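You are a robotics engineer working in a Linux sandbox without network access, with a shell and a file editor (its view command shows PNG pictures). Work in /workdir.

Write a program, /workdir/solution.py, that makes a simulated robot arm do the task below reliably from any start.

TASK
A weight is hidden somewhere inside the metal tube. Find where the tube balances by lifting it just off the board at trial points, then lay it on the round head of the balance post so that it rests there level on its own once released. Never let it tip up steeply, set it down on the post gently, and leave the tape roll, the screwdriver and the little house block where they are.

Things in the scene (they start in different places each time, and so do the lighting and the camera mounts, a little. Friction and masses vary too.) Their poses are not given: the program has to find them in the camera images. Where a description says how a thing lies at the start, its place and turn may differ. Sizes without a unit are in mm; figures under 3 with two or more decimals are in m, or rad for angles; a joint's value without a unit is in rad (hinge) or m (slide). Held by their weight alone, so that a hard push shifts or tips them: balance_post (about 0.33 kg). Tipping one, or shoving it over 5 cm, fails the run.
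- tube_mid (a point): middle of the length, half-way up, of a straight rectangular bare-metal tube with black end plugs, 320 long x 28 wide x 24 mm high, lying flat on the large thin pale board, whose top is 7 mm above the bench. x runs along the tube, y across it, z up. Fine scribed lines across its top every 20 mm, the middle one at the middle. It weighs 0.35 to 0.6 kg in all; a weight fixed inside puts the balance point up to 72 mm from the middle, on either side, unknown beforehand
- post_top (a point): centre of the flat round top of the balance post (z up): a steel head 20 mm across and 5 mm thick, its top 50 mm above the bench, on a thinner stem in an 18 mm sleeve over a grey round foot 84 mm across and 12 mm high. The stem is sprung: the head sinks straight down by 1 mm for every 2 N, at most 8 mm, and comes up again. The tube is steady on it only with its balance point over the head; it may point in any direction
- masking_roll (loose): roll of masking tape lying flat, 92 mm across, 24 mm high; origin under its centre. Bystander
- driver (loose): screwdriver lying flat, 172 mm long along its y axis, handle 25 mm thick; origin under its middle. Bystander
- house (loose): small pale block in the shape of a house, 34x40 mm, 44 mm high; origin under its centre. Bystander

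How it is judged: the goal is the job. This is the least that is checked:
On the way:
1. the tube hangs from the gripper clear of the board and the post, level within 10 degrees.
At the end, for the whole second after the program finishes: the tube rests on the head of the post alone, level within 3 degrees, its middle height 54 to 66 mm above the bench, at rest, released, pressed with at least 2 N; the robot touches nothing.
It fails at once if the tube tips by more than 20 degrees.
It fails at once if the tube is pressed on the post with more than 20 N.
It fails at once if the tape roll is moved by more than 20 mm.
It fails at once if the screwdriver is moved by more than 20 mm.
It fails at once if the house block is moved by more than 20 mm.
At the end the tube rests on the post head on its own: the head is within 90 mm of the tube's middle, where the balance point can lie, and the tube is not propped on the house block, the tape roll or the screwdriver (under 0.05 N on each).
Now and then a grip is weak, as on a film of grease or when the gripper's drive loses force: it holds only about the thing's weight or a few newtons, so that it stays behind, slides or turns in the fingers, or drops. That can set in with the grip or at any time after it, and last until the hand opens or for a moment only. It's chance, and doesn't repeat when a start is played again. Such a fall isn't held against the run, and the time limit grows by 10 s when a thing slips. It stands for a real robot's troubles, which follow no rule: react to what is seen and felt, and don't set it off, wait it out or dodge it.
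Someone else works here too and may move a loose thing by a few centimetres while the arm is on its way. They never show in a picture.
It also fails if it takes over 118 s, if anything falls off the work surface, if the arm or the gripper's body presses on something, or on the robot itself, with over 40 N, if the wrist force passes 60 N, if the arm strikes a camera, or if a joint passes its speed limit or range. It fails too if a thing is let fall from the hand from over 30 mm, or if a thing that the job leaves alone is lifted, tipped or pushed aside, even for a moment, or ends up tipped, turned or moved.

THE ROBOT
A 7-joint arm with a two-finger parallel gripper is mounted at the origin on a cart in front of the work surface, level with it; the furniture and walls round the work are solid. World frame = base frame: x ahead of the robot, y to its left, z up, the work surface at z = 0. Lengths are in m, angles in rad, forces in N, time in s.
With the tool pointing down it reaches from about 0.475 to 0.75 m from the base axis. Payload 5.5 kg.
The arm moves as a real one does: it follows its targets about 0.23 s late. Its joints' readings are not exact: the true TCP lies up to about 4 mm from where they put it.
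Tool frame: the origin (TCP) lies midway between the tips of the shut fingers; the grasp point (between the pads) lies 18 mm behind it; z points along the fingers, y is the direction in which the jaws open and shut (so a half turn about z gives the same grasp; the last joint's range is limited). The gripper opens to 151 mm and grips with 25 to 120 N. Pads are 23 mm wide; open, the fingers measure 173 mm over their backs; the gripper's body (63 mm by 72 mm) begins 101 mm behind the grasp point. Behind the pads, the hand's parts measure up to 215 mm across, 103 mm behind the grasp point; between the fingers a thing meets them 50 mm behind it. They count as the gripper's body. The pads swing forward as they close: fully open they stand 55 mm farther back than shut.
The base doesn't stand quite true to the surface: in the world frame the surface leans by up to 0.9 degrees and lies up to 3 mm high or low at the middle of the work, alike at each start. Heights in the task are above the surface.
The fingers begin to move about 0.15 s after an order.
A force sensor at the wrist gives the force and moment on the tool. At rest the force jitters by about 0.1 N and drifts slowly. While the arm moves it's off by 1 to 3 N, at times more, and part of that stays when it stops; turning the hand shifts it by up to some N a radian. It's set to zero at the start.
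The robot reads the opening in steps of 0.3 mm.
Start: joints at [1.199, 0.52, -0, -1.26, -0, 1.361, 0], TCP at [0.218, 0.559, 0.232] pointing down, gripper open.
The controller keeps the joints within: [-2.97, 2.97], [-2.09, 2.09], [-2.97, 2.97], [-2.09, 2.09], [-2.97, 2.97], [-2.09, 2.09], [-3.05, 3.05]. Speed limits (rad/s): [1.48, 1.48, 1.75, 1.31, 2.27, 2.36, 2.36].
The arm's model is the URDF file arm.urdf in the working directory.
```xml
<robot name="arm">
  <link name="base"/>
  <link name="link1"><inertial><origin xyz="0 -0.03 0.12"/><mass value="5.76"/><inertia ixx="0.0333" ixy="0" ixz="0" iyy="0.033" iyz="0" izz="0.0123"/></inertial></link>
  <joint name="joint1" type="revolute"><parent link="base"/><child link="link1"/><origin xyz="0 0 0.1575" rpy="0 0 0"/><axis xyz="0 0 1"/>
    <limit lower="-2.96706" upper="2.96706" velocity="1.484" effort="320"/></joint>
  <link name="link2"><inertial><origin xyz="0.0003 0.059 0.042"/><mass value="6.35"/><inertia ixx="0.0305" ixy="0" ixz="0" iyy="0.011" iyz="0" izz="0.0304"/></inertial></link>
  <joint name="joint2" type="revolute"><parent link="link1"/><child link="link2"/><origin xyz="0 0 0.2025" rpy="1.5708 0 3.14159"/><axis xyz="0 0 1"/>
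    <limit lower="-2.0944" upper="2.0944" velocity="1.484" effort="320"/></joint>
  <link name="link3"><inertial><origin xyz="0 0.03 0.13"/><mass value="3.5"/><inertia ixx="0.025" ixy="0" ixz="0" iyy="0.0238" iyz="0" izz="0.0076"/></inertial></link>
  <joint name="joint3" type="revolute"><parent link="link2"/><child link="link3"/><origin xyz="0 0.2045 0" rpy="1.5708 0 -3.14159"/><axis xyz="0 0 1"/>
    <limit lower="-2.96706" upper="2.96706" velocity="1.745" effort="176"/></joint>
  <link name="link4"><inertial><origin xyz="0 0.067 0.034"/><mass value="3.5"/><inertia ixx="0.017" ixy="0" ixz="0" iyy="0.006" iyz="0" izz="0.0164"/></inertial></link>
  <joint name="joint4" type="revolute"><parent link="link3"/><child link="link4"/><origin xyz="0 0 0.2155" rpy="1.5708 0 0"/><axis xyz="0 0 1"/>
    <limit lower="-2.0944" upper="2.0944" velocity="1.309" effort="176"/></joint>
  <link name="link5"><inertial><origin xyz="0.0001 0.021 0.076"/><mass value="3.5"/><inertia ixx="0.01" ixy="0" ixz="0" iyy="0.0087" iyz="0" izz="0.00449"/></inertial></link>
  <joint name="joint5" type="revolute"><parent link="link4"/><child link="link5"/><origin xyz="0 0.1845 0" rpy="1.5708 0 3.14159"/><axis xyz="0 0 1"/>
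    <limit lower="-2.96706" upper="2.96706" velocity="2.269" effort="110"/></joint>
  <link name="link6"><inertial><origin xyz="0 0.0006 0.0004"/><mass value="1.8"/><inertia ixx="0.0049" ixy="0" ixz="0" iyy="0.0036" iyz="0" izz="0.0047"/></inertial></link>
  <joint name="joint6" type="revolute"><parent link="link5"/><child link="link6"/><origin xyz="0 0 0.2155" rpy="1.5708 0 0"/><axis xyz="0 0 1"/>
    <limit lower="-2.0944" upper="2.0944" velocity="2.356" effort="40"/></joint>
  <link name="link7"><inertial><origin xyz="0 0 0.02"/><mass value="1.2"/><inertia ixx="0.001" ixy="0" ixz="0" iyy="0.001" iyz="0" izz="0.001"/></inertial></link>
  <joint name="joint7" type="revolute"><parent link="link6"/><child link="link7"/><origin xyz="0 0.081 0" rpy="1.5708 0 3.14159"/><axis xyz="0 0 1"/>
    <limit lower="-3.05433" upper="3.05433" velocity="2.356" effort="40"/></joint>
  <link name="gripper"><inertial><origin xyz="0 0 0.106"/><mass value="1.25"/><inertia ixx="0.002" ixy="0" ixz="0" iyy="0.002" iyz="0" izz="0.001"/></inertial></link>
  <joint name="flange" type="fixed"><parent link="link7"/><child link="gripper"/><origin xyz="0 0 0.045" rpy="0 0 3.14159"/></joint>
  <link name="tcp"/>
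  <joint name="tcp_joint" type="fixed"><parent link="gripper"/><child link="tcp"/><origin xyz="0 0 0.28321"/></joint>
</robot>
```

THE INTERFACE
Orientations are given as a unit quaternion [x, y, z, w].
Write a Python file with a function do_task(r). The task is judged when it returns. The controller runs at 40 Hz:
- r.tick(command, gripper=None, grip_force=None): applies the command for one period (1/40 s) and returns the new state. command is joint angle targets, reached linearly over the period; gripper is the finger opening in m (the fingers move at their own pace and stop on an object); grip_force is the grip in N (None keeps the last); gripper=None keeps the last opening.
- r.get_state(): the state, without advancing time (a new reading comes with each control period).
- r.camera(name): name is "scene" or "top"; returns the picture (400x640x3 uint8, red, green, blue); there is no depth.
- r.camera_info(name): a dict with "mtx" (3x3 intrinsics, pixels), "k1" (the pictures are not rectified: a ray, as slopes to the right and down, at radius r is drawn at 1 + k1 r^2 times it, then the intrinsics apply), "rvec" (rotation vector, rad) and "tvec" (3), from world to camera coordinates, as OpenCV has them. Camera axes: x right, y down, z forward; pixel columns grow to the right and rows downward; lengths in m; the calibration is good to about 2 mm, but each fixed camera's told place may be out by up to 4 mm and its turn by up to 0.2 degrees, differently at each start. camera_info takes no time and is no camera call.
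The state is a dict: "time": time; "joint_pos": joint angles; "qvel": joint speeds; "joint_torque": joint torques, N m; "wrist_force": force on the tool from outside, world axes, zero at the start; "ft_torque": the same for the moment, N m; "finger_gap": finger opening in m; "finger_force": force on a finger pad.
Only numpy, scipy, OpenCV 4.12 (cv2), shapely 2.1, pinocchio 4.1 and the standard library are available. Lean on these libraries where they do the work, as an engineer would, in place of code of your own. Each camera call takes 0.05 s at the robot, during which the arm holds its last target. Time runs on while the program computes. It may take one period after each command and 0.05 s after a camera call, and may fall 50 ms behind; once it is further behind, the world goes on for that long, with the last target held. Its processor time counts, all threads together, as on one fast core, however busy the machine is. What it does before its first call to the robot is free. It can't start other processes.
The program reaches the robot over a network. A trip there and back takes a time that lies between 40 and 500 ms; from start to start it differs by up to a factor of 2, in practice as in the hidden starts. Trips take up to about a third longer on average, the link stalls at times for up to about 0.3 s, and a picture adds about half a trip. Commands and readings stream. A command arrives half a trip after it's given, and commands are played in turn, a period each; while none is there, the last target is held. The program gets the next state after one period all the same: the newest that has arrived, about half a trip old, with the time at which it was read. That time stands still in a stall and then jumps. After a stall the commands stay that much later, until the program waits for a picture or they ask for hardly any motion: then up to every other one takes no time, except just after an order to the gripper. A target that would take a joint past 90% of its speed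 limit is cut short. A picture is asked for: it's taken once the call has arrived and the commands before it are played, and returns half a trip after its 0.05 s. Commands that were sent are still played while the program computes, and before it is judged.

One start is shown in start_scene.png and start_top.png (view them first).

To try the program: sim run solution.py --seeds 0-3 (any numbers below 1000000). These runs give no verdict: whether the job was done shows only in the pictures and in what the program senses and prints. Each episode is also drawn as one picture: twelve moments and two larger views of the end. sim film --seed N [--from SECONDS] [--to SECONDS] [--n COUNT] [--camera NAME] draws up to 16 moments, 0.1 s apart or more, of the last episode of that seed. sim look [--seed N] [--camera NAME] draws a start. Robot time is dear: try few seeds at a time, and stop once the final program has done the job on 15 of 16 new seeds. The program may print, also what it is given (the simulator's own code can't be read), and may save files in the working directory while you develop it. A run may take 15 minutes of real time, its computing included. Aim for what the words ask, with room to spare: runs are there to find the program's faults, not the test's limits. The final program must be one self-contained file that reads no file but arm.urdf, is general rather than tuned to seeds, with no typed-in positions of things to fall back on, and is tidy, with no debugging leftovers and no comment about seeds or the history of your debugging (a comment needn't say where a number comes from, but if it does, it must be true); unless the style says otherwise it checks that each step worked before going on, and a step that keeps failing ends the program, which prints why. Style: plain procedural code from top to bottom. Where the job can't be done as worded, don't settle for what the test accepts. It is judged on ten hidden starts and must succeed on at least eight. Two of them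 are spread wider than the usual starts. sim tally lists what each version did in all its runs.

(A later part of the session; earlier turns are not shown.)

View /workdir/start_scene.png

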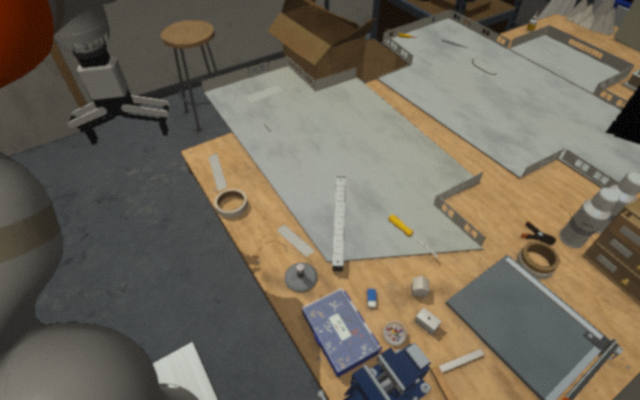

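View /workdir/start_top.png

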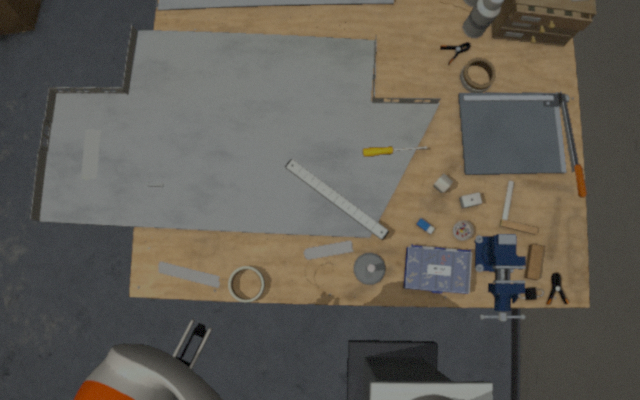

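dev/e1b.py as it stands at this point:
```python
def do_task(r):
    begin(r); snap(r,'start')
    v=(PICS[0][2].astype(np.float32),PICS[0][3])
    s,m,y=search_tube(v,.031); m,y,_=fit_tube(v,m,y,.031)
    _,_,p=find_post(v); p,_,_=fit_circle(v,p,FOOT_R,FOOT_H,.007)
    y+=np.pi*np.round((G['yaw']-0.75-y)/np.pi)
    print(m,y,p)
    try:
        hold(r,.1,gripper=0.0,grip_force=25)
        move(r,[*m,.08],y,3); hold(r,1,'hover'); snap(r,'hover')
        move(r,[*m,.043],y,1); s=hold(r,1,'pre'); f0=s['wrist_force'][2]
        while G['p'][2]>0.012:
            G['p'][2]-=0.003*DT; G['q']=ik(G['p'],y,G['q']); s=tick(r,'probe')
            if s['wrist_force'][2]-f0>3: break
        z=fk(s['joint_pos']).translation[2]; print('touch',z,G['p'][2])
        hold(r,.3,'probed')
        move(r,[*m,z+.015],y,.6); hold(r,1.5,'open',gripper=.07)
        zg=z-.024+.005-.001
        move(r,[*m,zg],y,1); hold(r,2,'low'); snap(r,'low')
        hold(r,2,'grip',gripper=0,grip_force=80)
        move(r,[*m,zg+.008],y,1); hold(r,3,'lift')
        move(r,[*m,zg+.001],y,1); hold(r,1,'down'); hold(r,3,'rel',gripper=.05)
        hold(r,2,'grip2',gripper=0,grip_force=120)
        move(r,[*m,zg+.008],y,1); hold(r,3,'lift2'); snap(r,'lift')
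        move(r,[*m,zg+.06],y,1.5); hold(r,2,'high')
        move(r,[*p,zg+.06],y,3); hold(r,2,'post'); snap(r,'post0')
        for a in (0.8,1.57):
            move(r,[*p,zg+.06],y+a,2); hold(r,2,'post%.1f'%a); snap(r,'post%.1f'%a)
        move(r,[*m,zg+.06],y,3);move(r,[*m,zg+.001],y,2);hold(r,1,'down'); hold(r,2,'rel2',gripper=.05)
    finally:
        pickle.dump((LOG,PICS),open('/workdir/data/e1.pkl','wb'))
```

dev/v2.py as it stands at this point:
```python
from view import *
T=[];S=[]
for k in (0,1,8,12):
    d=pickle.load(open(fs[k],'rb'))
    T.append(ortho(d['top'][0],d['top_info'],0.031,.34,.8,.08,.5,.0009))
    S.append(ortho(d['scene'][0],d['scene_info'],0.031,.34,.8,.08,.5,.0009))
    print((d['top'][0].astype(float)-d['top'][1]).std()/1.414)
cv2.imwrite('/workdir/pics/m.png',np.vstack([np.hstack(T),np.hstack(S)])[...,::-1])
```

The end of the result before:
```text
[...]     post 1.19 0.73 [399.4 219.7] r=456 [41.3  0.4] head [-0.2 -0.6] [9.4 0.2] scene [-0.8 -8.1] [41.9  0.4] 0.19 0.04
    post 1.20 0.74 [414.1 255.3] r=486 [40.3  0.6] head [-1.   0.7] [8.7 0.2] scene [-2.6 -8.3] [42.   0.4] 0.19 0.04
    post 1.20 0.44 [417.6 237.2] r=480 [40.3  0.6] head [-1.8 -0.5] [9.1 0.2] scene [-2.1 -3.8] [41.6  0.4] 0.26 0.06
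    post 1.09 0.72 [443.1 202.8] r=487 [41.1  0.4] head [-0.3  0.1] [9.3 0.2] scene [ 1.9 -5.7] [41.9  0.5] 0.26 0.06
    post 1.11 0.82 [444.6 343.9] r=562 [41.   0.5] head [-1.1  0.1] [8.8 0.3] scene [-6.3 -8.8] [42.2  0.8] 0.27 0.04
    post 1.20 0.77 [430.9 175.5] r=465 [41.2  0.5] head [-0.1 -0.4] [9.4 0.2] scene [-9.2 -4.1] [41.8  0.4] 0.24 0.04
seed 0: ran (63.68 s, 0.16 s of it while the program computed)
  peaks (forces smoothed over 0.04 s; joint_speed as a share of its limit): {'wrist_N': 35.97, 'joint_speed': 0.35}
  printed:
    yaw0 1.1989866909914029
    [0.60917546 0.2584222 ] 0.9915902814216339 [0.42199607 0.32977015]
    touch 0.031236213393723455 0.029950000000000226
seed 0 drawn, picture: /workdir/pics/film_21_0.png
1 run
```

```bash
cd /workdir; cat > dev/a1.py <<'E'
import pickle,numpy as np,cv2,itertools,sys
exec(open('dev/arm.py').read())
L,P=pickle.load(open('data/e1.pkl','rb'))
np.set_printoptions(precision=3,suppress=True,linewidth=200)
for tag,g in itertools.groupby(L,lambda x:x[0]):
    g=list(g); t=g[-20:]
    F=np.array([x[1]['wrist_force'] for x in t]);M=np.array([x[1]['ft_torque'] for x in t]);y=t[-1][3]
    R=np.array([[np.cos(y),np.sin(y),0],[-np.sin(y),np.cos(y),0],[0,0,1]])
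    print('%-8s t=%5.1f'%(tag,g[-1][1]['time']),'F',R@F.mean(0),'sd %.2f'%F.std(0).mean(),'M',R@M.mean(0),'sd %.4f'%M.std(0).mean(),'gap %.4f ff %.1f'%(t[-1][1]['finger_gap'],t[-1][1]['finger_force']),'err',1e3*(fk(t[-1][1]['joint_pos']).translation-t[-1][2]))
k=[i for i,x in enumerate(L) if x[0]=='probed'][0]
for x in L[k-15:k+28]: print(x[0],x[1]['time'],x[2][2]*1e3,fk(x[1]['joint_pos']).translation[2]*1e3,x[1]['wrist_force'])
for tg in ('grip','rel'):
  print([(round(x[1]['finger_gap']*1e3,1),round(x[1]['finger_force']),round(x[1]['wrist_force'][2],1)) for x in L if x[0]==tg][:60:2])
ims=[x[2][50:350,150:500] for x in P if x[1]=='top'][1:];ims2=[x[2][80:380,150:500] for x in P if x[1]=='scene'][1:]
cv2.imwrite('pics/m.png',cv2.resize(np.vstack([np.hstack(ims[:3]),np.hstack(ims2[:3]),np.hstack(ims[3:]),np.hstack(ims2[3:])]),None,fx=1.5,fy=1.5)[...,::-1])
E
python3 dev/a1.py
```

View /workdir/pics/m.png

View /workdir/pics/film_21_0.png

```text
         t=  0.8 F [-0.053  0.009 -0.02 ] sd 0.04 M [ 0.005 -0.003  0.002] sd 0.0113 gap 0.1509 ff 0.0 err [-0.004 -0.037 -0.015]
mv       t=  3.8 F [-0.286 -0.648 -0.531] sd 0.68 M [-0.06   0.007 -0.002] sd 0.0106 gap 0.0000 ff 0.0 err [-9.906  7.774  3.903]
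hover    t=  4.8 F [ 0.141  0.035 -0.353] sd 0.06 M [-0.002 -0.001 -0.003] sd 0.0086 gap 0.0000 ff 0.0 err [ 0.001 -0.007  0.004]
mv       t=  6.5 F [-0.245  0.269  0.106] sd 0.41 M [ 0.005 -0.004 -0.003] sd 0.0091 gap 0.0000 ff 0.0 err [ 0.02   0.018 12.739]
pre      t=  7.5 F [ 0.12   0.297 -0.097] sd 0.07 M [ 0.01  -0.004 -0.001] sd 0.0080 gap 0.0000 ff 0.0 err [-0.005 -0.001  0.001]
probe    t= 11.9 F [-0.152  0.115  0.11 ] sd 0.41 M [0.003 0.019 0.001] sd 0.0288 gap 0.0000 ff 1.9 err [0.02  0.002 1.286]
probed   t= 12.1 F [-2.545  1.113 13.005] sd 2.26 M [ 0.353  0.941 -0.015] sd 0.1973 gap 0.0000 ff 10.4 err [ 0.131 -0.002  1.105]
mv       t= 12.7 F [-3.703  2.101 16.821] sd 5.20 M [ 0.633  1.311 -0.009] sd 0.4372 gap 0.0000 ff 0.0 err [ -0.057  -0.022 -12.465]
open     t= 14.2 F [-0.11   0.141 -0.07 ] sd 0.05 M [0.004 0.003 0.001] sd 0.0088 gap 0.0699 ff 0.0 err [0.004 0.009 0.005]
mv       t= 15.2 F [-0.103  0.269  0.16 ] sd 0.37 M [ 0.003 -0.002 -0.   ] sd 0.0110 gap 0.0699 ff 0.0 err [ 0.036  0.01  12.059]
low      t= 17.2 F [ 0.288 -0.042 -0.125] sd 0.05 M [-0.001 -0.011 -0.004] sd 0.0075 gap 0.0699 ff 0.0 err [0.017 0.011 0.018]
grip     t= 19.9 F [-2.832  1.976 19.356] sd 0.05 M [ 0.562  0.972 -0.179] sd 0.0077 gap 0.0240 ff 81.7 err [0.301 0.117 0.747]
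mv       t= 20.9 F [ 0.137 -0.124 -2.676] sd 1.64 M [-0.031 -0.167 -0.018] sd 0.1069 gap 0.0237 ff 81.8 err [-0.107 -0.055 -2.953]
lift     t= 23.9 F [ 0.241  0.163 -4.703] sd 0.05 M [-0.013 -0.264 -0.001] sd 0.0092 gap 0.0237 ff 81.8 err [-0.131 -0.012 -0.195]
mv       t= 24.9 F [ 0.062  0.329 -4.659] sd 0.23 M [-0.007 -0.265  0.002] sd 0.0092 gap 0.0237 ff 81.8 err [-0.146 -0.05   2.195]
down     t= 25.9 F [-0.019  0.751 -0.518] sd 0.13 M [ 0.162  0.029 -0.028] sd 0.0134 gap 0.0237 ff 82.4 err [-0.089  0.022 -0.013]
rel      t= 28.9 F [-0.009  0.082 -0.231] sd 0.06 M [ 0.002 -0.001  0.001] sd 0.0102 gap 0.0501 ff 0.0 err [-0.018  0.01  -0.024]
grip2    t= 30.9 F [-5.853  3.667 31.527] sd 0.05 M [ 1.233  1.87  -0.176] sd 0.0092 gap 0.0210 ff 124.5 err [0.283 0.089 1.153]
mv       t= 31.9 F [-0.711  0.529  2.96 ] sd 4.30 M [ 0.183  0.17  -0.053] sd 0.3350 gap 0.0207 ff 126.0 err [-0.149 -0.032 -2.814]
lift2    t= 34.9 F [ 0.097 -0.013 -4.724] sd 0.04 M [-0.018 -0.261  0.001] sd 0.0083 gap 0.0207 ff 126.0 err [-0.11  -0.053 -0.205]
mv       t= 37.1 F [ 0.087 -0.11  -4.804] sd 0.43 M [-0.015 -0.26   0.002] sd 0.0085 gap 0.0207 ff 126.0 err [-0.036 -0.016 -7.828]
high     t= 39.1 F [-0.076 -0.285 -4.75 ] sd 0.04 M [-0.028 -0.25   0.002] sd 0.0097 gap 0.0207 ff 126.0 err [-0.122 -0.011 -0.204]
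mv       t= 42.1 F [-0.25   0.19  -4.934] sd 0.38 M [ 0.019 -0.256 -0.005] sd 0.0093 gap 0.0207 ff 126.0 err [ 4.709 -1.819 -0.123]
post     t= 44.1 F [ 0.07  -0.143 -4.698] sd 0.04 M [-0.019 -0.256  0.003] sd 0.0085 gap 0.0207 ff 126.0 err [-0.072 -0.063 -0.129]
mv       t= 46.8 F [ 0.445  0.121 -5.164] sd 0.57 M [-0.047 -0.243  0.006] sd 0.0123 gap 0.0207 ff 126.0 err [-0.114 -0.074 -0.148]
post0.8  t= 48.8 F [ 0.38   0.431 -4.7  ] sd 0.04 M [ 0.008 -0.262 -0.003] sd 0.0081 gap 0.0207 ff 126.0 err [-0.137 -0.076 -0.147]
mv       t= 51.5 F [ 0.395  0.412 -4.803] sd 0.36 M [-0.038 -0.255 -0.   ] sd 0.0163 gap 0.0207 ff 126.0 err [-0.175 -0.126 -0.17 ]
post1.6  t= 53.5 F [ 0.383  0.973 -5.252] sd 0.04 M [ 0.031 -0.262 -0.003] sd 0.0115 gap 0.0207 ff 126.0 err [-0.203 -0.118 -0.183]
mv       t= 59.2 F [ 0.193  0.093 -4.737] sd 0.33 M [-0.017 -0.267 -0.001] sd 0.0098 gap 0.0207 ff 126.1 err [-0.159 -0.023  4.113]
down     t= 60.2 F [-6.956  4.414 34.401] sd 0.17 M [ 1.493  2.312 -0.012] sd 0.0186 gap 0.0207 ff 131.8 err [0.176 0.058 1.244]
rel2     t= 62.2 F [ 0.015 -0.123  0.11 ] sd 0.05 M [-0.    -0.    -0.003] sd 0.0083 gap 0.0501 ff 0.0 err [-0.    -0.004  0.002]
probe 11.5167 31.00000000000021 32.25148895690716 [-0.218  0.004 -0.352]
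probe 11.5333 30.92500000000021 32.165874396510254 [-0.244 -0.025 -0.182]
probe 11.5667 30.85000000000021 32.08142345787379 [-0.207  0.172 -0.248]
probe 11.5917 30.77500000000021 31.978724548201942 [-0.18   0.227 -0.037]
probe 11.6167 30.700000000000212 31.925884537196247 [-0.274  0.049 -0.136]
probe 11.6417 30.625000000000213 31.870639627718468 [-0.219 -0.03   0.189]
probe 11.6667 30.550000000000217 31.76298541512179 [-0.195 -0.057  0.002]
probe 11.6917 30.475000000000218 31.71993601121681 [-0.204 -0.079  0.109]
probe 11.7167 30.40000000000022 31.65795330898058 [-0.071 -0.034 -0.035]
probe 11.7417 30.32500000000022 31.5483888466761 [ 0.089 -0.222 -0.102]
probe 11.7583 30.25000000000022 31.501261496294507 [-0.001 -0.054  0.033]
probe 11.7917 30.17500000000022 31.39811228978123 [ 0.011 -0.001 -0.216]
probe 11.8167 30.100000000000225 31.339951266214193 [-0.031 -0.047 -0.164]
probe 11.8417 30.025000000000226 31.252952298780613 [-0.08  -0.296  1.791]
probe 11.8667 29.950000000000227 31.236213393723457 [-0.495 -0.6    3.57 ]
probed 11.8917 29.950000000000227 31.213251410310892 [-0.477 -0.748  4.912]
probed 11.9167 29.950000000000227 31.177889668768998 [-0.84  -0.805  6.722]
probed 11.9417 29.950000000000227 31.181246536655493 [-1.216 -0.858  8.156]
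probed 11.9667 29.950000000000227 31.157937659093417 [-1.647 -1.076  9.779]
probed 11.9917 29.950000000000227 31.1038583632785 [-1.957 -1.272 11.46 ]
probed 12.0167 29.950000000000227 31.104930294164003 [-2.348 -1.555 12.953]
probed 12.0417 29.950000000000227 31.077962755806876 [-2.781 -1.733 14.692]
probed 12.0667 29.950000000000227 31.06931773844096 [-3.003 -1.988 16.177]
probed 12.0917 29.950000000000227 31.07483972319669 [-3.366 -2.035 18.   ]
probed 12.1167 29.950000000000227 31.035368297759824 [-3.798 -2.259 19.637]
probed 12.1333 29.950000000000227 31.05541900894465 [-4.137 -2.4   20.562]
mv 12.1667 29.962527772760676 31.012750613921614 [-4.543 -2.608 22.266]
mv 12.1917 30.043602781247376 31.011856270099003 [-4.785 -2.722 23.35 ]
mv 12.2167 30.24438874293483 31.000976978089735 [-5.087 -2.758 24.223]
mv 12.2417 30.59874176760589 30.998764365527066 [-5.182 -2.849 24.846]
mv 12.2667 31.12503221079294 30.995623448278884 [-5.418 -3.066 25.49 ]
mv 12.2917 31.827966527219164 30.984458229225908 [-5.541 -3.008 25.955]
mv 12.3167 32.70040912423974 30.983457277911796 [-5.565 -3.034 26.248]
mv 12.3417 33.72520421528311 30.981809444538154 [-5.645 -3.086 26.619]
mv 12.3667 34.876997673292145 30.98472098485733 [-5.676 -3.095 26.894]
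mv 12.3917 36.12405888416546 30.98666514166859 [-5.744 -3.109 27.12 ]
mv 12.4167 37.43010260019856 31.00050924842429 [-5.904 -3.144 27.164]
mv 12.4417 38.756110793525124 31.001749067231856 [-5.898 -3.016 27.116]
mv 12.4667 40.062154509558226 30.97787029395893 [-5.754 -2.968 26.458]
mv 12.4917 41.309215720431546 31.008517610287722 [-5.506 -2.855 24.905]
mv 12.5167 42.46100917844058 31.02366829606229 [-5.057 -2.641 21.815]
mv 12.5417 43.48580426948393 31.088179604304933 [-4.12  -2.081 17.007]
mv 12.5667 44.35824686650452 31.17023148148895 [-2.795 -1.085 10.208]
[(69.9, 0, np.float64(-0.2)), (69.9, 0, np.float64(-0.2)), (69.9, 0, np.float64(-0.1)), (69.9, 0, np.float64(-0.1)), (69.9, 0, np.float64(-0.1)), (69.9, 0, np.float64(-0.2)), (69.9, 0, np.float64(-0.2)), (66.3, 0, np.float64(-0.4)), (58.5, 0, np.float64(-0.3)), (50.4, 0, np.float64(-0.3)), (42.3, 0, np.float64(-0.2)), (34.5, 2, np.float64(2.5)), (26.7, 28, np.float64(35.9)), (24.0, 81, np.float64(16.8)), (24.0, 82, np.float64(19.2)), (24.0, 82, np.float64(19.4)), (24.0, 82, np.float64(19.4)), (24.0, 82, np.float64(19.4)), (24.0, 82, np.float64(19.4)), (24.0, 82, np.float64(19.4)), (24.0, 82, np.float64(19.4)), (24.0, 82, np.float64(19.3)), (24.0, 82, np.float64(19.3)), (24.0, 82, np.float64(19.4)), (24.0, 82, np.float64(19.4)), (24.0, 82, np.float64(19.4)), (24.0, 82, np.float64(19.4)), (24.0, 82, np.float64(19.4)), (24.0, 82, np.float64(19.3)), (24.0, 82, np.float64(19.3))]
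[(23.7, 82, np.float64(-0.3)), (23.7, 82, np.float64(-0.3)), (23.7, 82, np.float64(-0.3)), (23.7, 82, np.float64(-0.3)), (23.7, 82, np.float64(-0.3)), (23.7, 82, np.float64(-0.4)), (23.7, 82, np.float64(-0.3)), (27.6, 13, np.float64(-3.7)), (35.4, 0, np.float64(-0.1)), (43.2, 0, np.float64(-0.1)), (49.5, 0, np.float64(-0.2)), (50.1, 0, np.float64(-0.2)), (50.1, 0, np.float64(-0.2)), (50.1, 0, np.float64(-0.3)), (50.1, 0, np.float64(-0.2)), (50.1, 0, np.float64(-0.2)), (50.1, 0, np.float64(-0.2)), (50.1, 0, np.float64(-0.3)), (50.1, 0, np.float64(-0.2)), (50.1, 0, np.float64(-0.3)), (50.1, 0, np.float64(-0.2)), (50.1, 0, np.float64(-0.2)), (50.1, 0, np.float64(-0.2)), (50.1, 0, np.float64(-0.2)), (50.1, 0, np.float64(-0.2)), (50.1, 0, np.float64(-0.3)), (50.1, 0, np.float64(-0.3)), (50.1, 0, np.float64(-0.2)), (50.1, 0, np.float64(-0.2)), (50.1, 0, np.float64(-0.2))]
```

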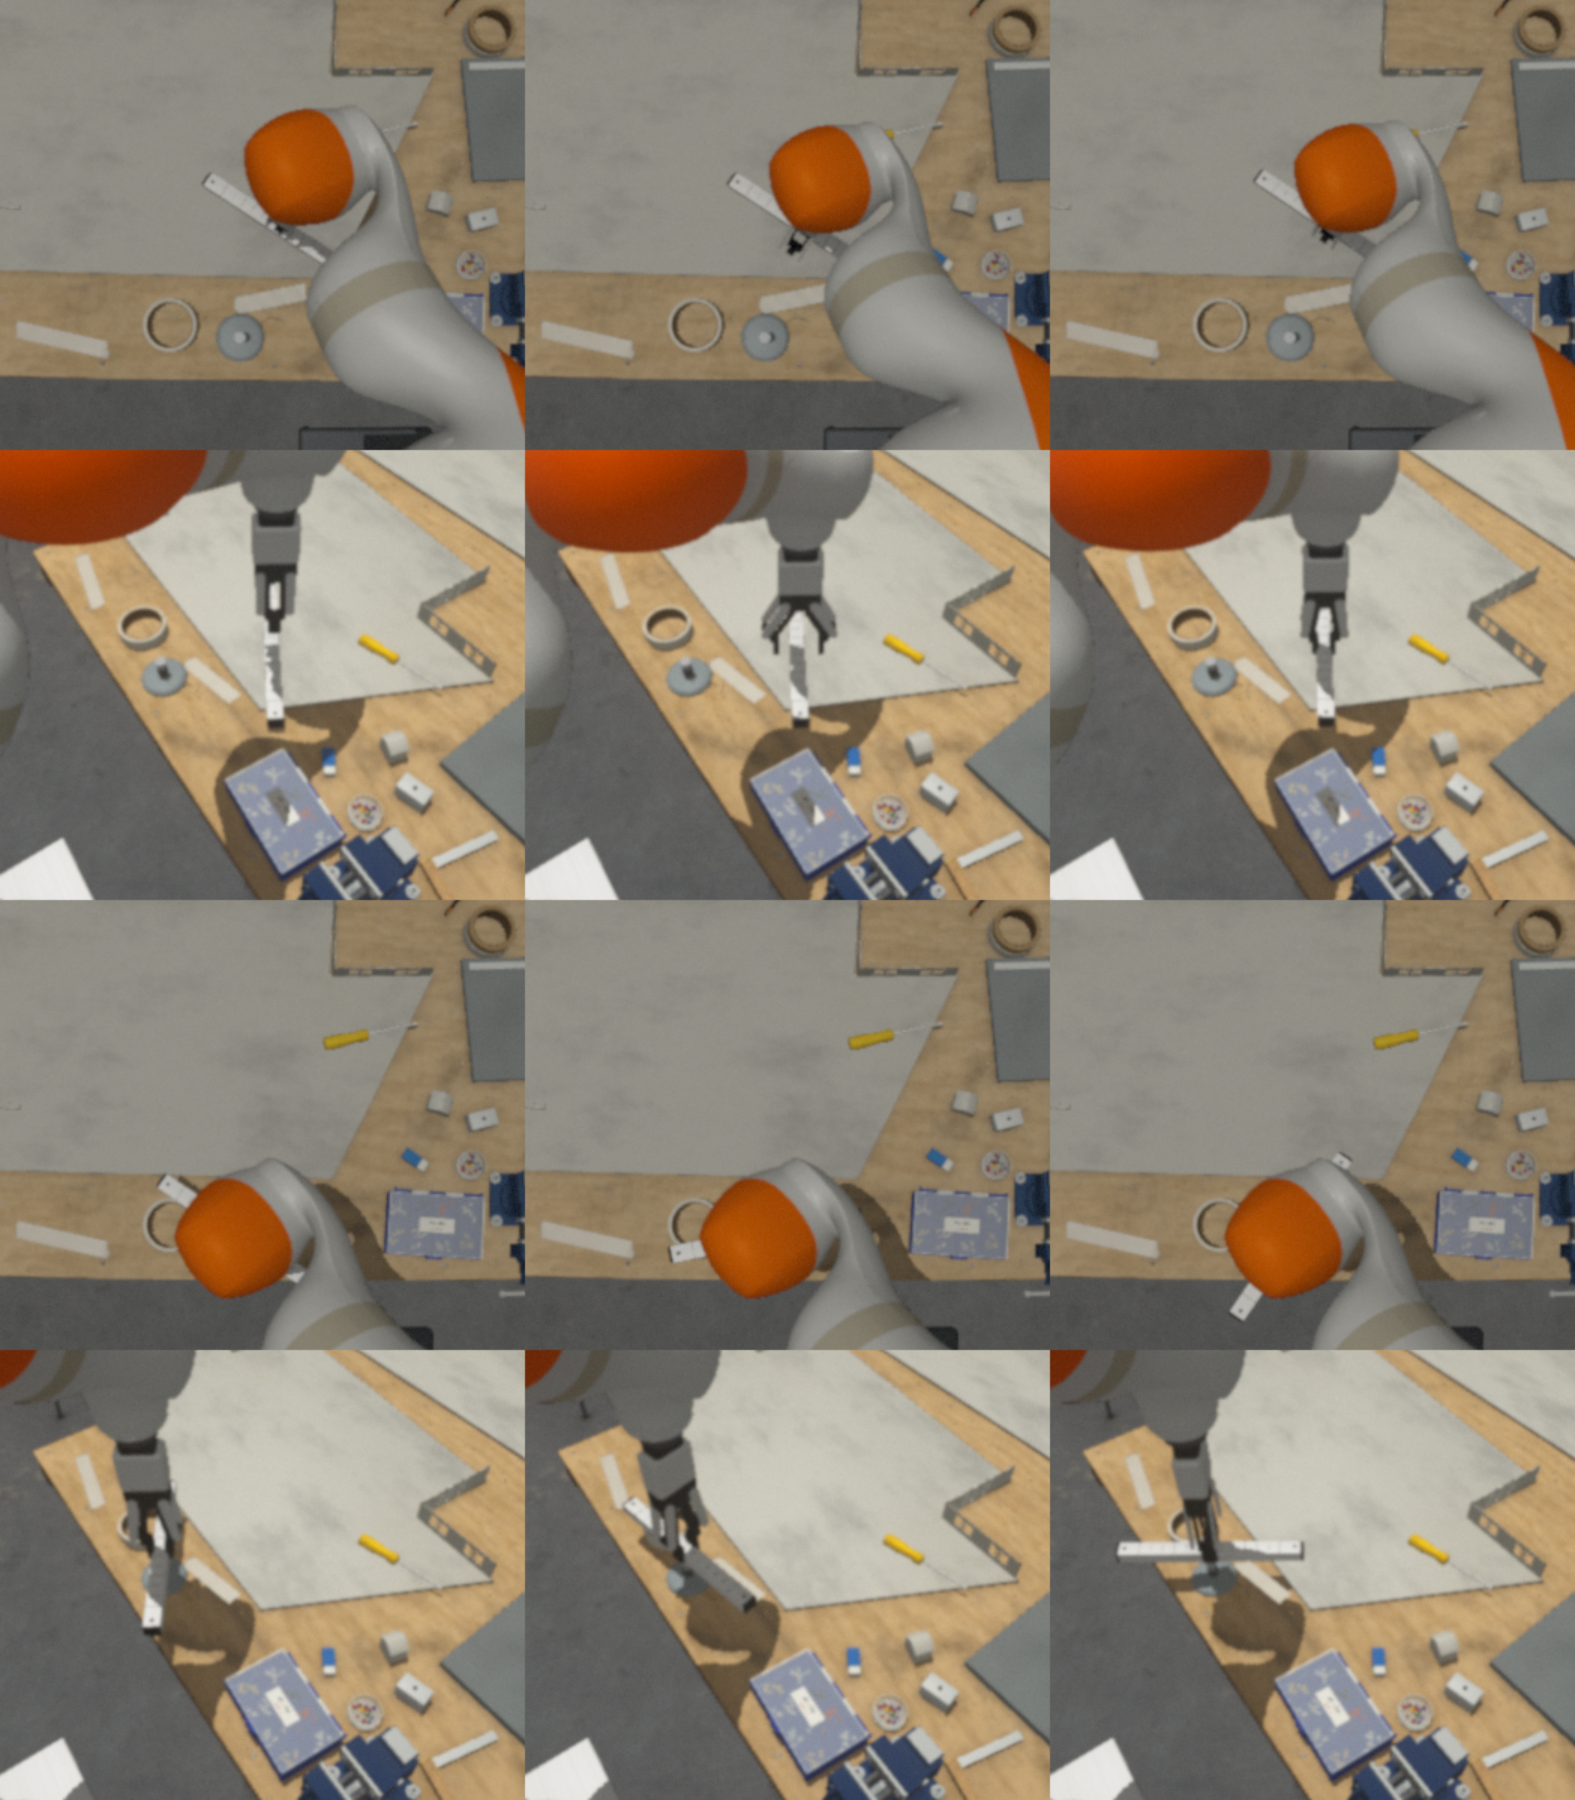

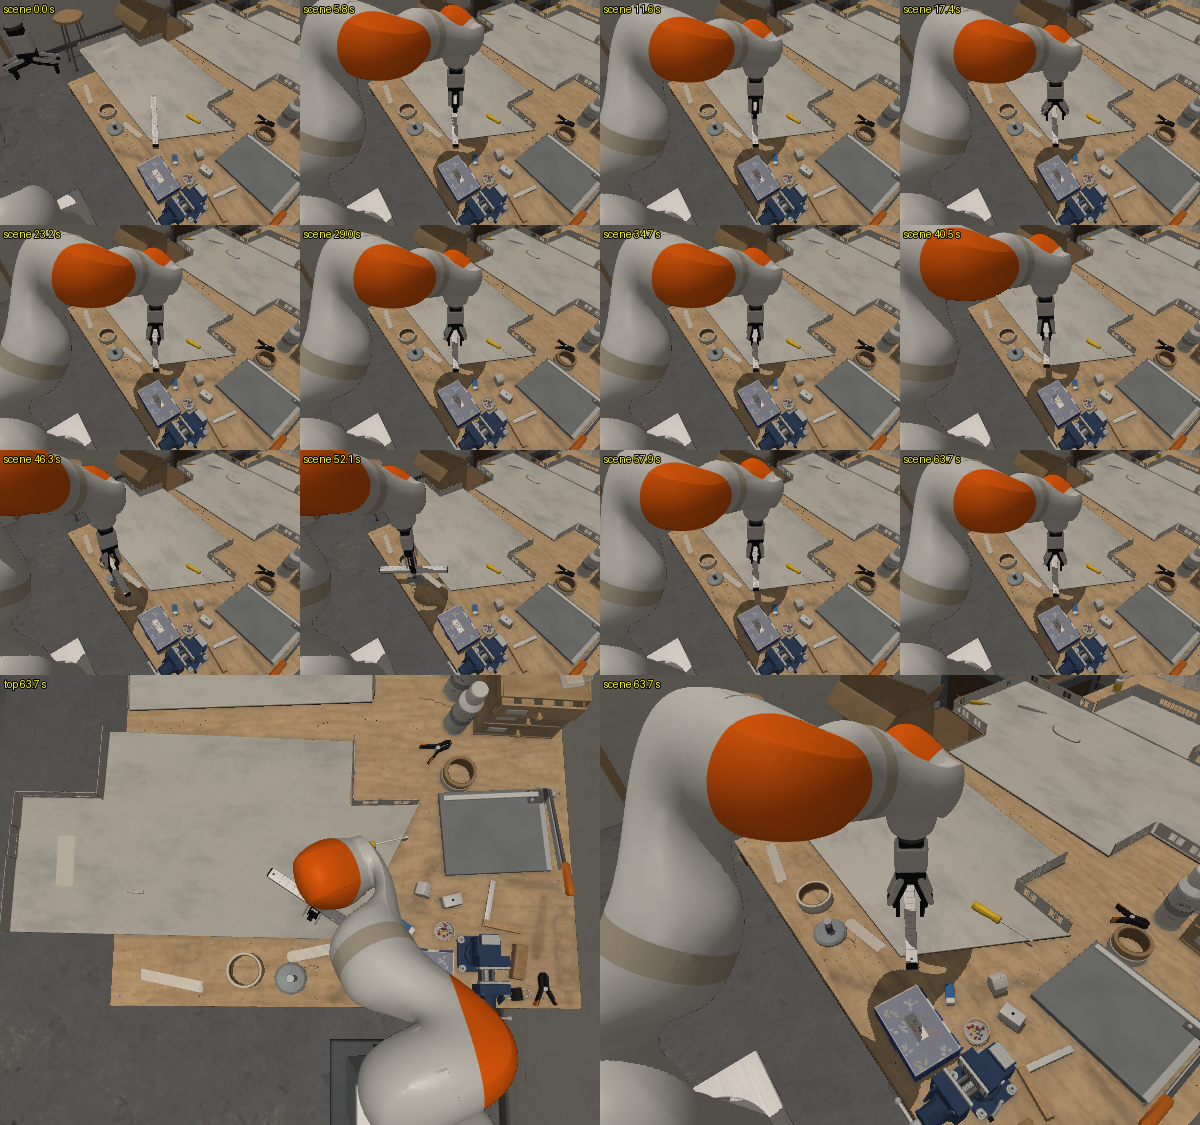

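```bash
cd /workdir; cat > dev/e2b.py <<'E'
def feel(r,T=1.):
    S=[tick(r,'feel') for _ in range(int(T/DT))]
    return np.mean([np.r_[s['wrist_force'],s['ft_torque']] for s in S],0)
def pinch(r,y):
    hold(r,1.2,gripper=.052); b=feel(r,.4); n=unit(y+np.pi/2); gap=.052; tr=[]
    while gap>.015:
        gap-=.005*DT; s=tick(r,'pinch',gripper=gap)
        f=(s['ft_torque'][:2]-b[3:5])@unit(y)/.283; tr.append((round(gap*1e3,1),round(s['finger_gap']*1e3,1),round(float(f),2),round(s['finger_force'],1)))
        if abs(f)>.25: break
    off=np.sign(f)*(s['finger_gap']/2-.01)
    for _ in range(24):
        s=tick(r,'pinch',gripper=.06); f=(s['ft_torque'][:2]-b[3:5])@unit(y)/.283; tr.append((round(s['finger_gap']*1e3,1),round(float(f),2)))
    print('pinch',off*1e3,tr[-30:])
    return off*n
def trial(r,m,y,u):
    zg=.014
    move(r,[*m,zg],y,1.5 if abs(y-G['yaw'])<1 else 3); hold(r,1,gripper=.04); b=feel(r)
    for g in np.arange(.04,.015,-.02*DT):
        tick(r,'grip',gripper=g,grip_force=70)
    move(r,[*m,zg+.007],y,.8); hold(r,.7); w=feel(r)-b; W=-w[2]
    d=np.array([w[4],-w[3]])/W
    print('trial W %.2f along %.1f lat %.1f'%(W,1e3*d@unit(u),1e3*d@unit(u+np.pi/2)),'b',b.round(3),'w',w.round(3),'peak',max(x[1]['wrist_force'][2] for x in LOG[-160:]))
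    move(r,[*m,zg+.001],y,1); hold(r,.5); hold(r,1.2,gripper=.151)
    return d@unit(u)
def do_task(r):
    np.set_printoptions(suppress=True,linewidth=200)
    begin(r); snap(r,'start'); home=G['p'].copy(),G['yaw']
    v=(PICS[0][2].astype(np.float32),PICS[0][3])
    s,m,y=search_tube(v,.031); m,y,_=fit_tube(v,m,y,.031)
    _,_,p=find_post(v); p,_,_=fit_circle(v,p,FOOT_R,FOOT_H,.007)
    print(m,y,p)
    try:
        move(r,[*p,.08],y,2); move(r,[*p,.034],y,.8); hold(r,.1,grip_force=25)
        e=pinch(r,y); move(r,[*p,.034],y-np.pi/2,1.6); e=e+pinch(r,y-np.pi/2); print('e',e*1e3)
        hold(r,.7,gripper=.151)
        move(r,[*p,.08],y-np.pi/2,.7); move(r,*home,2); hold(r,.5); snap(r,'h')
        v=(PICS[-2][2].astype(np.float32),PICS[-2][3]); p2,_,_=fit_circle(v,p,FOOT_R,FOOT_H,.007); print('post moved',(p2-p)*1e3)
        m0=m.copy(); m=m+e
        move(r,[*m,.08],y,2)
        m=m+trial(r,m,y,y)*unit(y); trial(r,m,y,y); trial(r,m,y-np.pi,y)
        move(r,[*m,.08],y-np.pi,.7); move(r,*home,3); hold(r,.5); snap(r,'h2')
        v=(PICS[-2][2].astype(np.float32),PICS[-2][3]); m2,y2,_=fit_tube(v,m0,y,.031); print('tube moved al/lat',(m2-m0)@unit(y)*1e3,(m2-m0)@unit(y+np.pi/2)*1e3,np.degrees(y2-y))
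    finally:
        pickle.dump((LOG,PICS),open('/workdir/data/e2_%d.pkl'%(p[1]*1e4),'wb'))
E
cat dev/vis.py dev/arm.py dev/e2b.py > dev/e2.py; sim run dev/e2.py --seeds 0-3
```

```text
seed 0: ran (65.03 s, 0.37 s of it while the program computed)
  peaks (forces smoothed over 0.04 s; joint_speed as a share of its limit): {'wrist_N': 22.64, 'joint_speed': 0.82}
  printed:
    yaw0 1.1989866909914029
    [0.60917546 0.2584222 ] 0.9915902814216339 [0.42199607 0.32977015]
    pinch 4.849999999999999 [(28.7, 30.6, -0.02, 0.0), (28.6, 30.3, -0.03, 0.0), (28.5, 30.3, 0.03, 0.0), (28.4, 30.0, -0.01, 0.0), (28.2, 30.0, 0.02, 0.0), (28.1, 29.7, 0.49, 0.2), (29.7, 0.86), (29.7, 0.88), (29.4, 1.0), (29.4, 0.92), (29.4, 0.74), (29.1, 0.89), (29.1, 0.87), (28.8, 0.97), (28.8, 0.96), (28.5, 0.93), (28.5, 1.0), (28.5, 0.79), (28.2, 0.97), (28.8, -0.08), (32.1, -0.01), (35.7, -0.02), (39.9, -0.07), (43.8, -0.03), (47.7, 0.04), (51.9, -0.06), (55.8, -0.03), (59.1, 0.05), (59.7, -0.05), (60.0, -0.09)]
    pinch 0.6499999999999996 [(20.2, 21.9, -0.04, 0.0), (20.1, 21.9, 0.0, 0.0), (20.0, 21.6, 0.01, 0.0), (19.9, 21.6, 0.02, 0.0), (19.7, 21.6, 0.07, 0.0), (19.6, 21.3, 0.35, 0.2), (21.3, 0.7), (21.0, 0.95), (21.0, 0.9), (20.7, 0.98), (20.7, 0.86), (20.7, 0.87), (20.4, 0.92), (20.4, 0.96), (20.1, 0.89), (20.1, 0.86), (20.1, 0.9), (19.8, 0.77), (19.8, 0.89), (20.4, 0.18), (23.4, 0.05), (27.3, 0.1), (30.0, -0.06), (35.4, 0.01), (39.3, 0.01), (43.2, 0.03), (47.4, 0.03), (51.3, 0.0), (55.2, 0.01), (58.8, 0.08)]
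    e [-3.70316907  3.19867768]
    post moved [ 0.76728452 -0.96143066]
    trial W 4.70 along -54.8 lat 3.4 b [ 0.011  0.2   -0.164  0.009 -0.002 -0.001] w [ 0.177 -0.014 -4.702  0.207 -0.155  0.   ] peak 22.52802572261451
    trial W 2.18 along -10.3 lat -5.4 b [ 0.04   0.399  0.01   0.012 -0.001 -0.003] w [-0.136  0.05  -2.175  0.025 -0.003  0.01 ] peak 21.32836822776307
    trial W 2.61 along -13.1 lat -17.2 b [-0.497 -1.193 -0.106 -0.038  0.019 -0.01 ] w [-0.24   0.449 -2.608  0.053  0.019 -0.001] peak 21.851238656994084
    tube moved al/lat -0.2810973536599229 1.5770836171764064 -0.46061383263809413
seed 1: ran (66.73 s, 0.25 s of it while the program computed)
  peaks (forces smoothed over 0.04 s; joint_speed as a share of its limit): {'wrist_N': 18.19, 'joint_speed': 0.82}
  printed:
    yaw0 1.1990150032619784
    [0.6345362  0.27137449] 0.8179612986673901 [0.43472381 0.2075967 ]
    pinch -4.249999999999998 [(27.0, 29.1, -0.03, 0.0), (26.9, 28.8, -0.0, 0.0), (26.7, 28.8, -0.0, 0.0), (26.6, 28.8, -0.03, 0.0), (26.5, 28.5, -0.08, 0.0), (26.4, 28.5, -0.35, 0.1), (28.2, -0.74), (28.2, -0.79), (28.2, -0.93), (27.9, -0.83), (27.9, -0.78), (27.6, -0.83), (27.6, -0.85), (27.3, -0.88), (27.3, -0.91), (27.3, -0.82), (27.0, -0.91), (27.0, -0.89), (26.7, -0.93), (26.7, -0.9), (26.7, -0.94), (26.4, -0.96), (27.9, 0.01), (31.5, 0.03), (35.4, 0.07), (39.3, 0.02), (43.5, -0.01), (47.4, 0.01), (51.3, -0.07), (55.5, -0.01)]
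    pinch 1.1500000000000017 [(15.6, 18.0, -0.15, 15.6), (15.5, 18.0, -0.23, 16.7), (15.4, 18.0, -0.16, 17.8), (15.2, 17.7, -0.22, 18.9), (15.1, 17.7, -0.19, 20.0), (15.0, 17.7, -0.15, 21.0), (17.7, -0.2), (17.4, -0.16), (17.4, -0.24), (17.4, -0.25), (17.4, -0.24), (17.4, -0.2), (17.4, -0.24), (17.4, -0.26), (17.4, -0.23), (17.4, -0.19), (17.4, -0.19), (17.4, -0.2), (17.4, -0.21), (17.4, -0.22), (17.4, -0.22), (17.4, -0.27), (18.9, -0.01), (22.5, -0.03), (26.4, 0.0), (30.3, -0.08), (34.2, 0.0), (38.4, 0.04), (42.3, -0.02), (46.2, 0.02)]
    e [ 3.88771916 -2.06655261]
    post moved [-0.57906101  0.56797773]
    trial W 5.12 along 11.2 lat 3.4 b [-0.006 -0.038  0.096  0.001 -0.004  0.001] w [-0.025  0.07  -5.117 -0.054  0.026  0.003] peak 17.952677115903928
    trial W 5.48 along 0.9 lat 3.2 b [ 0.066  0.188  0.218  0.005 -0.005  0.001] w [-0.033 -0.436 -5.484 -0.016 -0.01  -0.005] peak 17.22885466634372
    trial W 1.33 along -17.7 lat -107.5 b [-0.303  0.775  0.263  0.002  0.005 -0.014] w [-0.291  0.751 -1.329  0.115  0.088  0.009] peak 13.115457462185756
    tube moved al/lat -0.4143635734126558 -1.0671304374889405 -0.3817598903296292
seed 2: ran (65.76 s, 0.3 s of it while the program computed)
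  peaks (forces smoothed over 0.04 s; joint_speed as a share of its limit): {'wrist_N': 19.88, 'joint_speed': 0.82}; upsets: ['balance_tube was moved 19 mm at 27.9 s']
  printed:
    yaw0 1.1990392748654224
    [0.6108017  0.32102829] 0.9166498898377625 [0.45031266 0.1558504 ]
    pinch 1.8499999999999992 [(22.6, 24.3, 0.01, 0.0), (22.5, 24.0, -0.03, 0.0), (22.4, 24.0, -0.0, 0.0), (22.2, 23.7, -0.02, 0.0), (22.1, 23.7, 0.0, 0.0), (22.0, 23.7, 0.52, 0.3), (23.4, 0.81), (23.4, 0.83), (23.1, 0.99), (23.1, 0.93), (22.8, 0.96), (22.8, 0.97), (22.8, 0.97), (22.5, 0.97), (22.5, 0.95), (22.2, 0.93), (22.2, 0.97), (22.2, 0.95), (23.4, -0.04), (25.8, -0.04), (30.9, 0.02), (33.6, 0.04), (39.0, -0.02), (42.9, 0.05), (45.6, 0.01), (49.8, -0.01), (53.7, 0.04), (58.8, -0.07), (59.7, -0.01), (60.0, -0.03)]
    pinch -1.0999999999999985 [(21.1, 22.8, 0.0, 0.0), (21.0, 22.5, 0.02, 0.0), (20.9, 22.5, -0.01, 0.0), (20.7, 22.2, -0.01, 0.0), (20.6, 22.2, -0.07, 0.0), (20.5, 22.2, -0.41, 0.2), (21.9, -0.87), (21.9, -1.01), (21.6, -0.99), (21.6, -1.01), (21.6, -0.95), (21.3, -1.0), (21.3, -0.96), (21.0, -0.98), (21.0, -0.98), (20.7, -1.01), (20.7, -1.01), (20.7, -0.96), (21.9, 0.03), (24.3, 0.08), (28.2, -0.03), (33.6, -0.02), (37.5, -0.02), (40.2, -0.02), (45.6, -0.02), (49.5, -0.06), (53.4, -0.04), (56.1, -0.0), (59.7, -0.03), (60.0, -0.03)]
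    e [-2.13743037  0.25276754]
    post moved [ 0.54826881 -0.19316481]
    trial W 4.39 along -15.8 lat 1.8 b [ 0.094 -0.169  0.15   0.003 -0.001 -0.   ] w [ 0.056 -0.178 -4.395  0.05  -0.048  0.001] peak 16.86324041345708
    trial W 1.10 along -12.3 lat -191.5 b [-0.109 -0.169 -0.168  0.004 -0.001 -0.002] w [-0.425  0.36  -1.096  0.138  0.158 -0.003] peak 15.1100111396806
    trial W 4.16 along -7.1 lat 3.2 b [-0.072  0.054  0.088 -0.001 -0.001 -0.001] w [-0.158  0.084 -4.163  0.015 -0.029  0.002] peak 19.518747002449363
    tube moved al/lat 3.494830451034675 -1.7616661678247074 -0.4541849402119519
seed 3: ran (64.02 s, 0.3 s of it while the program computed)
  peaks (forces smoothed over 0.04 s; joint_speed as a share of its limit): {'wrist_N': 18.29, 'joint_speed': 0.82}; upsets: ['balance_tube was moved 25 mm at 2.4 s']
  printed:
    yaw0 1.1989952032154465
    [0.60512008 0.31572438] 0.7441901257497883 [0.44536655 0.15924184]
    pinch 4.249999999999998 [(27.2, 29.1, 0.02, 0.0), (27.1, 29.1, 0.0, 0.0), (27.0, 28.8, 0.02, 0.0), (26.9, 28.8, -0.04, 0.0), (26.7, 28.8, 0.09, 0.0), (26.6, 28.5, 0.48, 0.2), (28.5, 0.88), (28.2, 0.53), (28.2, 0.68), (27.9, 0.65), (27.9, 0.62), (27.9, 0.71), (27.6, 0.72), (27.6, 0.65), (27.3, 0.69), (27.3, 0.69), (27.3, 0.67), (27.0, 0.72), (27.0, 0.8), (26.7, 0.65), (26.7, 0.71), (29.4, 0.03), (33.0, -0.02), (36.9, 0.04), (41.1, -0.01), (45.0, 0.06), (48.9, 0.03), (53.1, 0.04), (57.0, -0.06), (59.4, 0.01)]
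    pinch 4.3999999999999995 [(27.6, 29.4, 0.08, 0.0), (27.5, 29.4, -0.03, 0.0), (27.4, 29.4, 0.03, 0.0), (27.2, 29.1, 0.04, 0.0), (27.1, 29.1, 0.1, 0.1), (27.0, 28.8, 0.47, 0.2), (28.8, 0.74), (28.8, 0.66), (28.5, 0.64), (28.5, 0.63), (28.2, 0.62), (28.2, 0.61), (27.9, 0.69), (27.9, 0.61), (27.9, 0.62), (27.6, 0.7), (27.6, 0.66), (27.3, 0.72), (27.3, 0.68), (27.3, 0.79), (27.0, 0.66), (29.7, 0.01), (33.3, -0.03), (37.2, 0.07), (41.4, -0.01), (45.3, -0.03), (49.2, 0.05), (53.4, 0.03), (57.3, -0.0), (59.4, -0.03)]
    e [0.35795252 6.10691166]
    post moved [0.81243925 0.34817191]
    trial W 4.74 along 16.9 lat 6.0 b [ 0.214  0.11  -0.266  0.011  0.007 -0.001] w [-0.424 -0.383 -4.745 -0.075  0.04  -0.002] peak 17.863536219719446
    trial W 4.90 along -3.6 lat 2.8 b [-0.138 -0.442 -0.212 -0.009  0.004 -0.002] w [ 0.237  0.195 -4.902  0.002 -0.022 -0.002] peak 16.937508093054493
    trial W 4.74 along -1.9 lat 2.6 b [-0.032 -0.319 -0.156 -0.004 -0.002  0.002] w [-0.206 -0.044 -4.736 -0.003 -0.015 -0.001] peak 16.383308556949267
    tube moved al/lat 4.717556364941903 -0.8331085549977265 1.3367943140780831
seed 0 drawn, picture: /workdir/pics/film_25_0.png
seed 1 drawn, picture: /workdir/pics/film_25_1.png
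seed 2 drawn, picture: /workdir/pics/film_25_2.png
seed 3 drawn, picture: /workdir/pics/film_25_3.png
4 run
```

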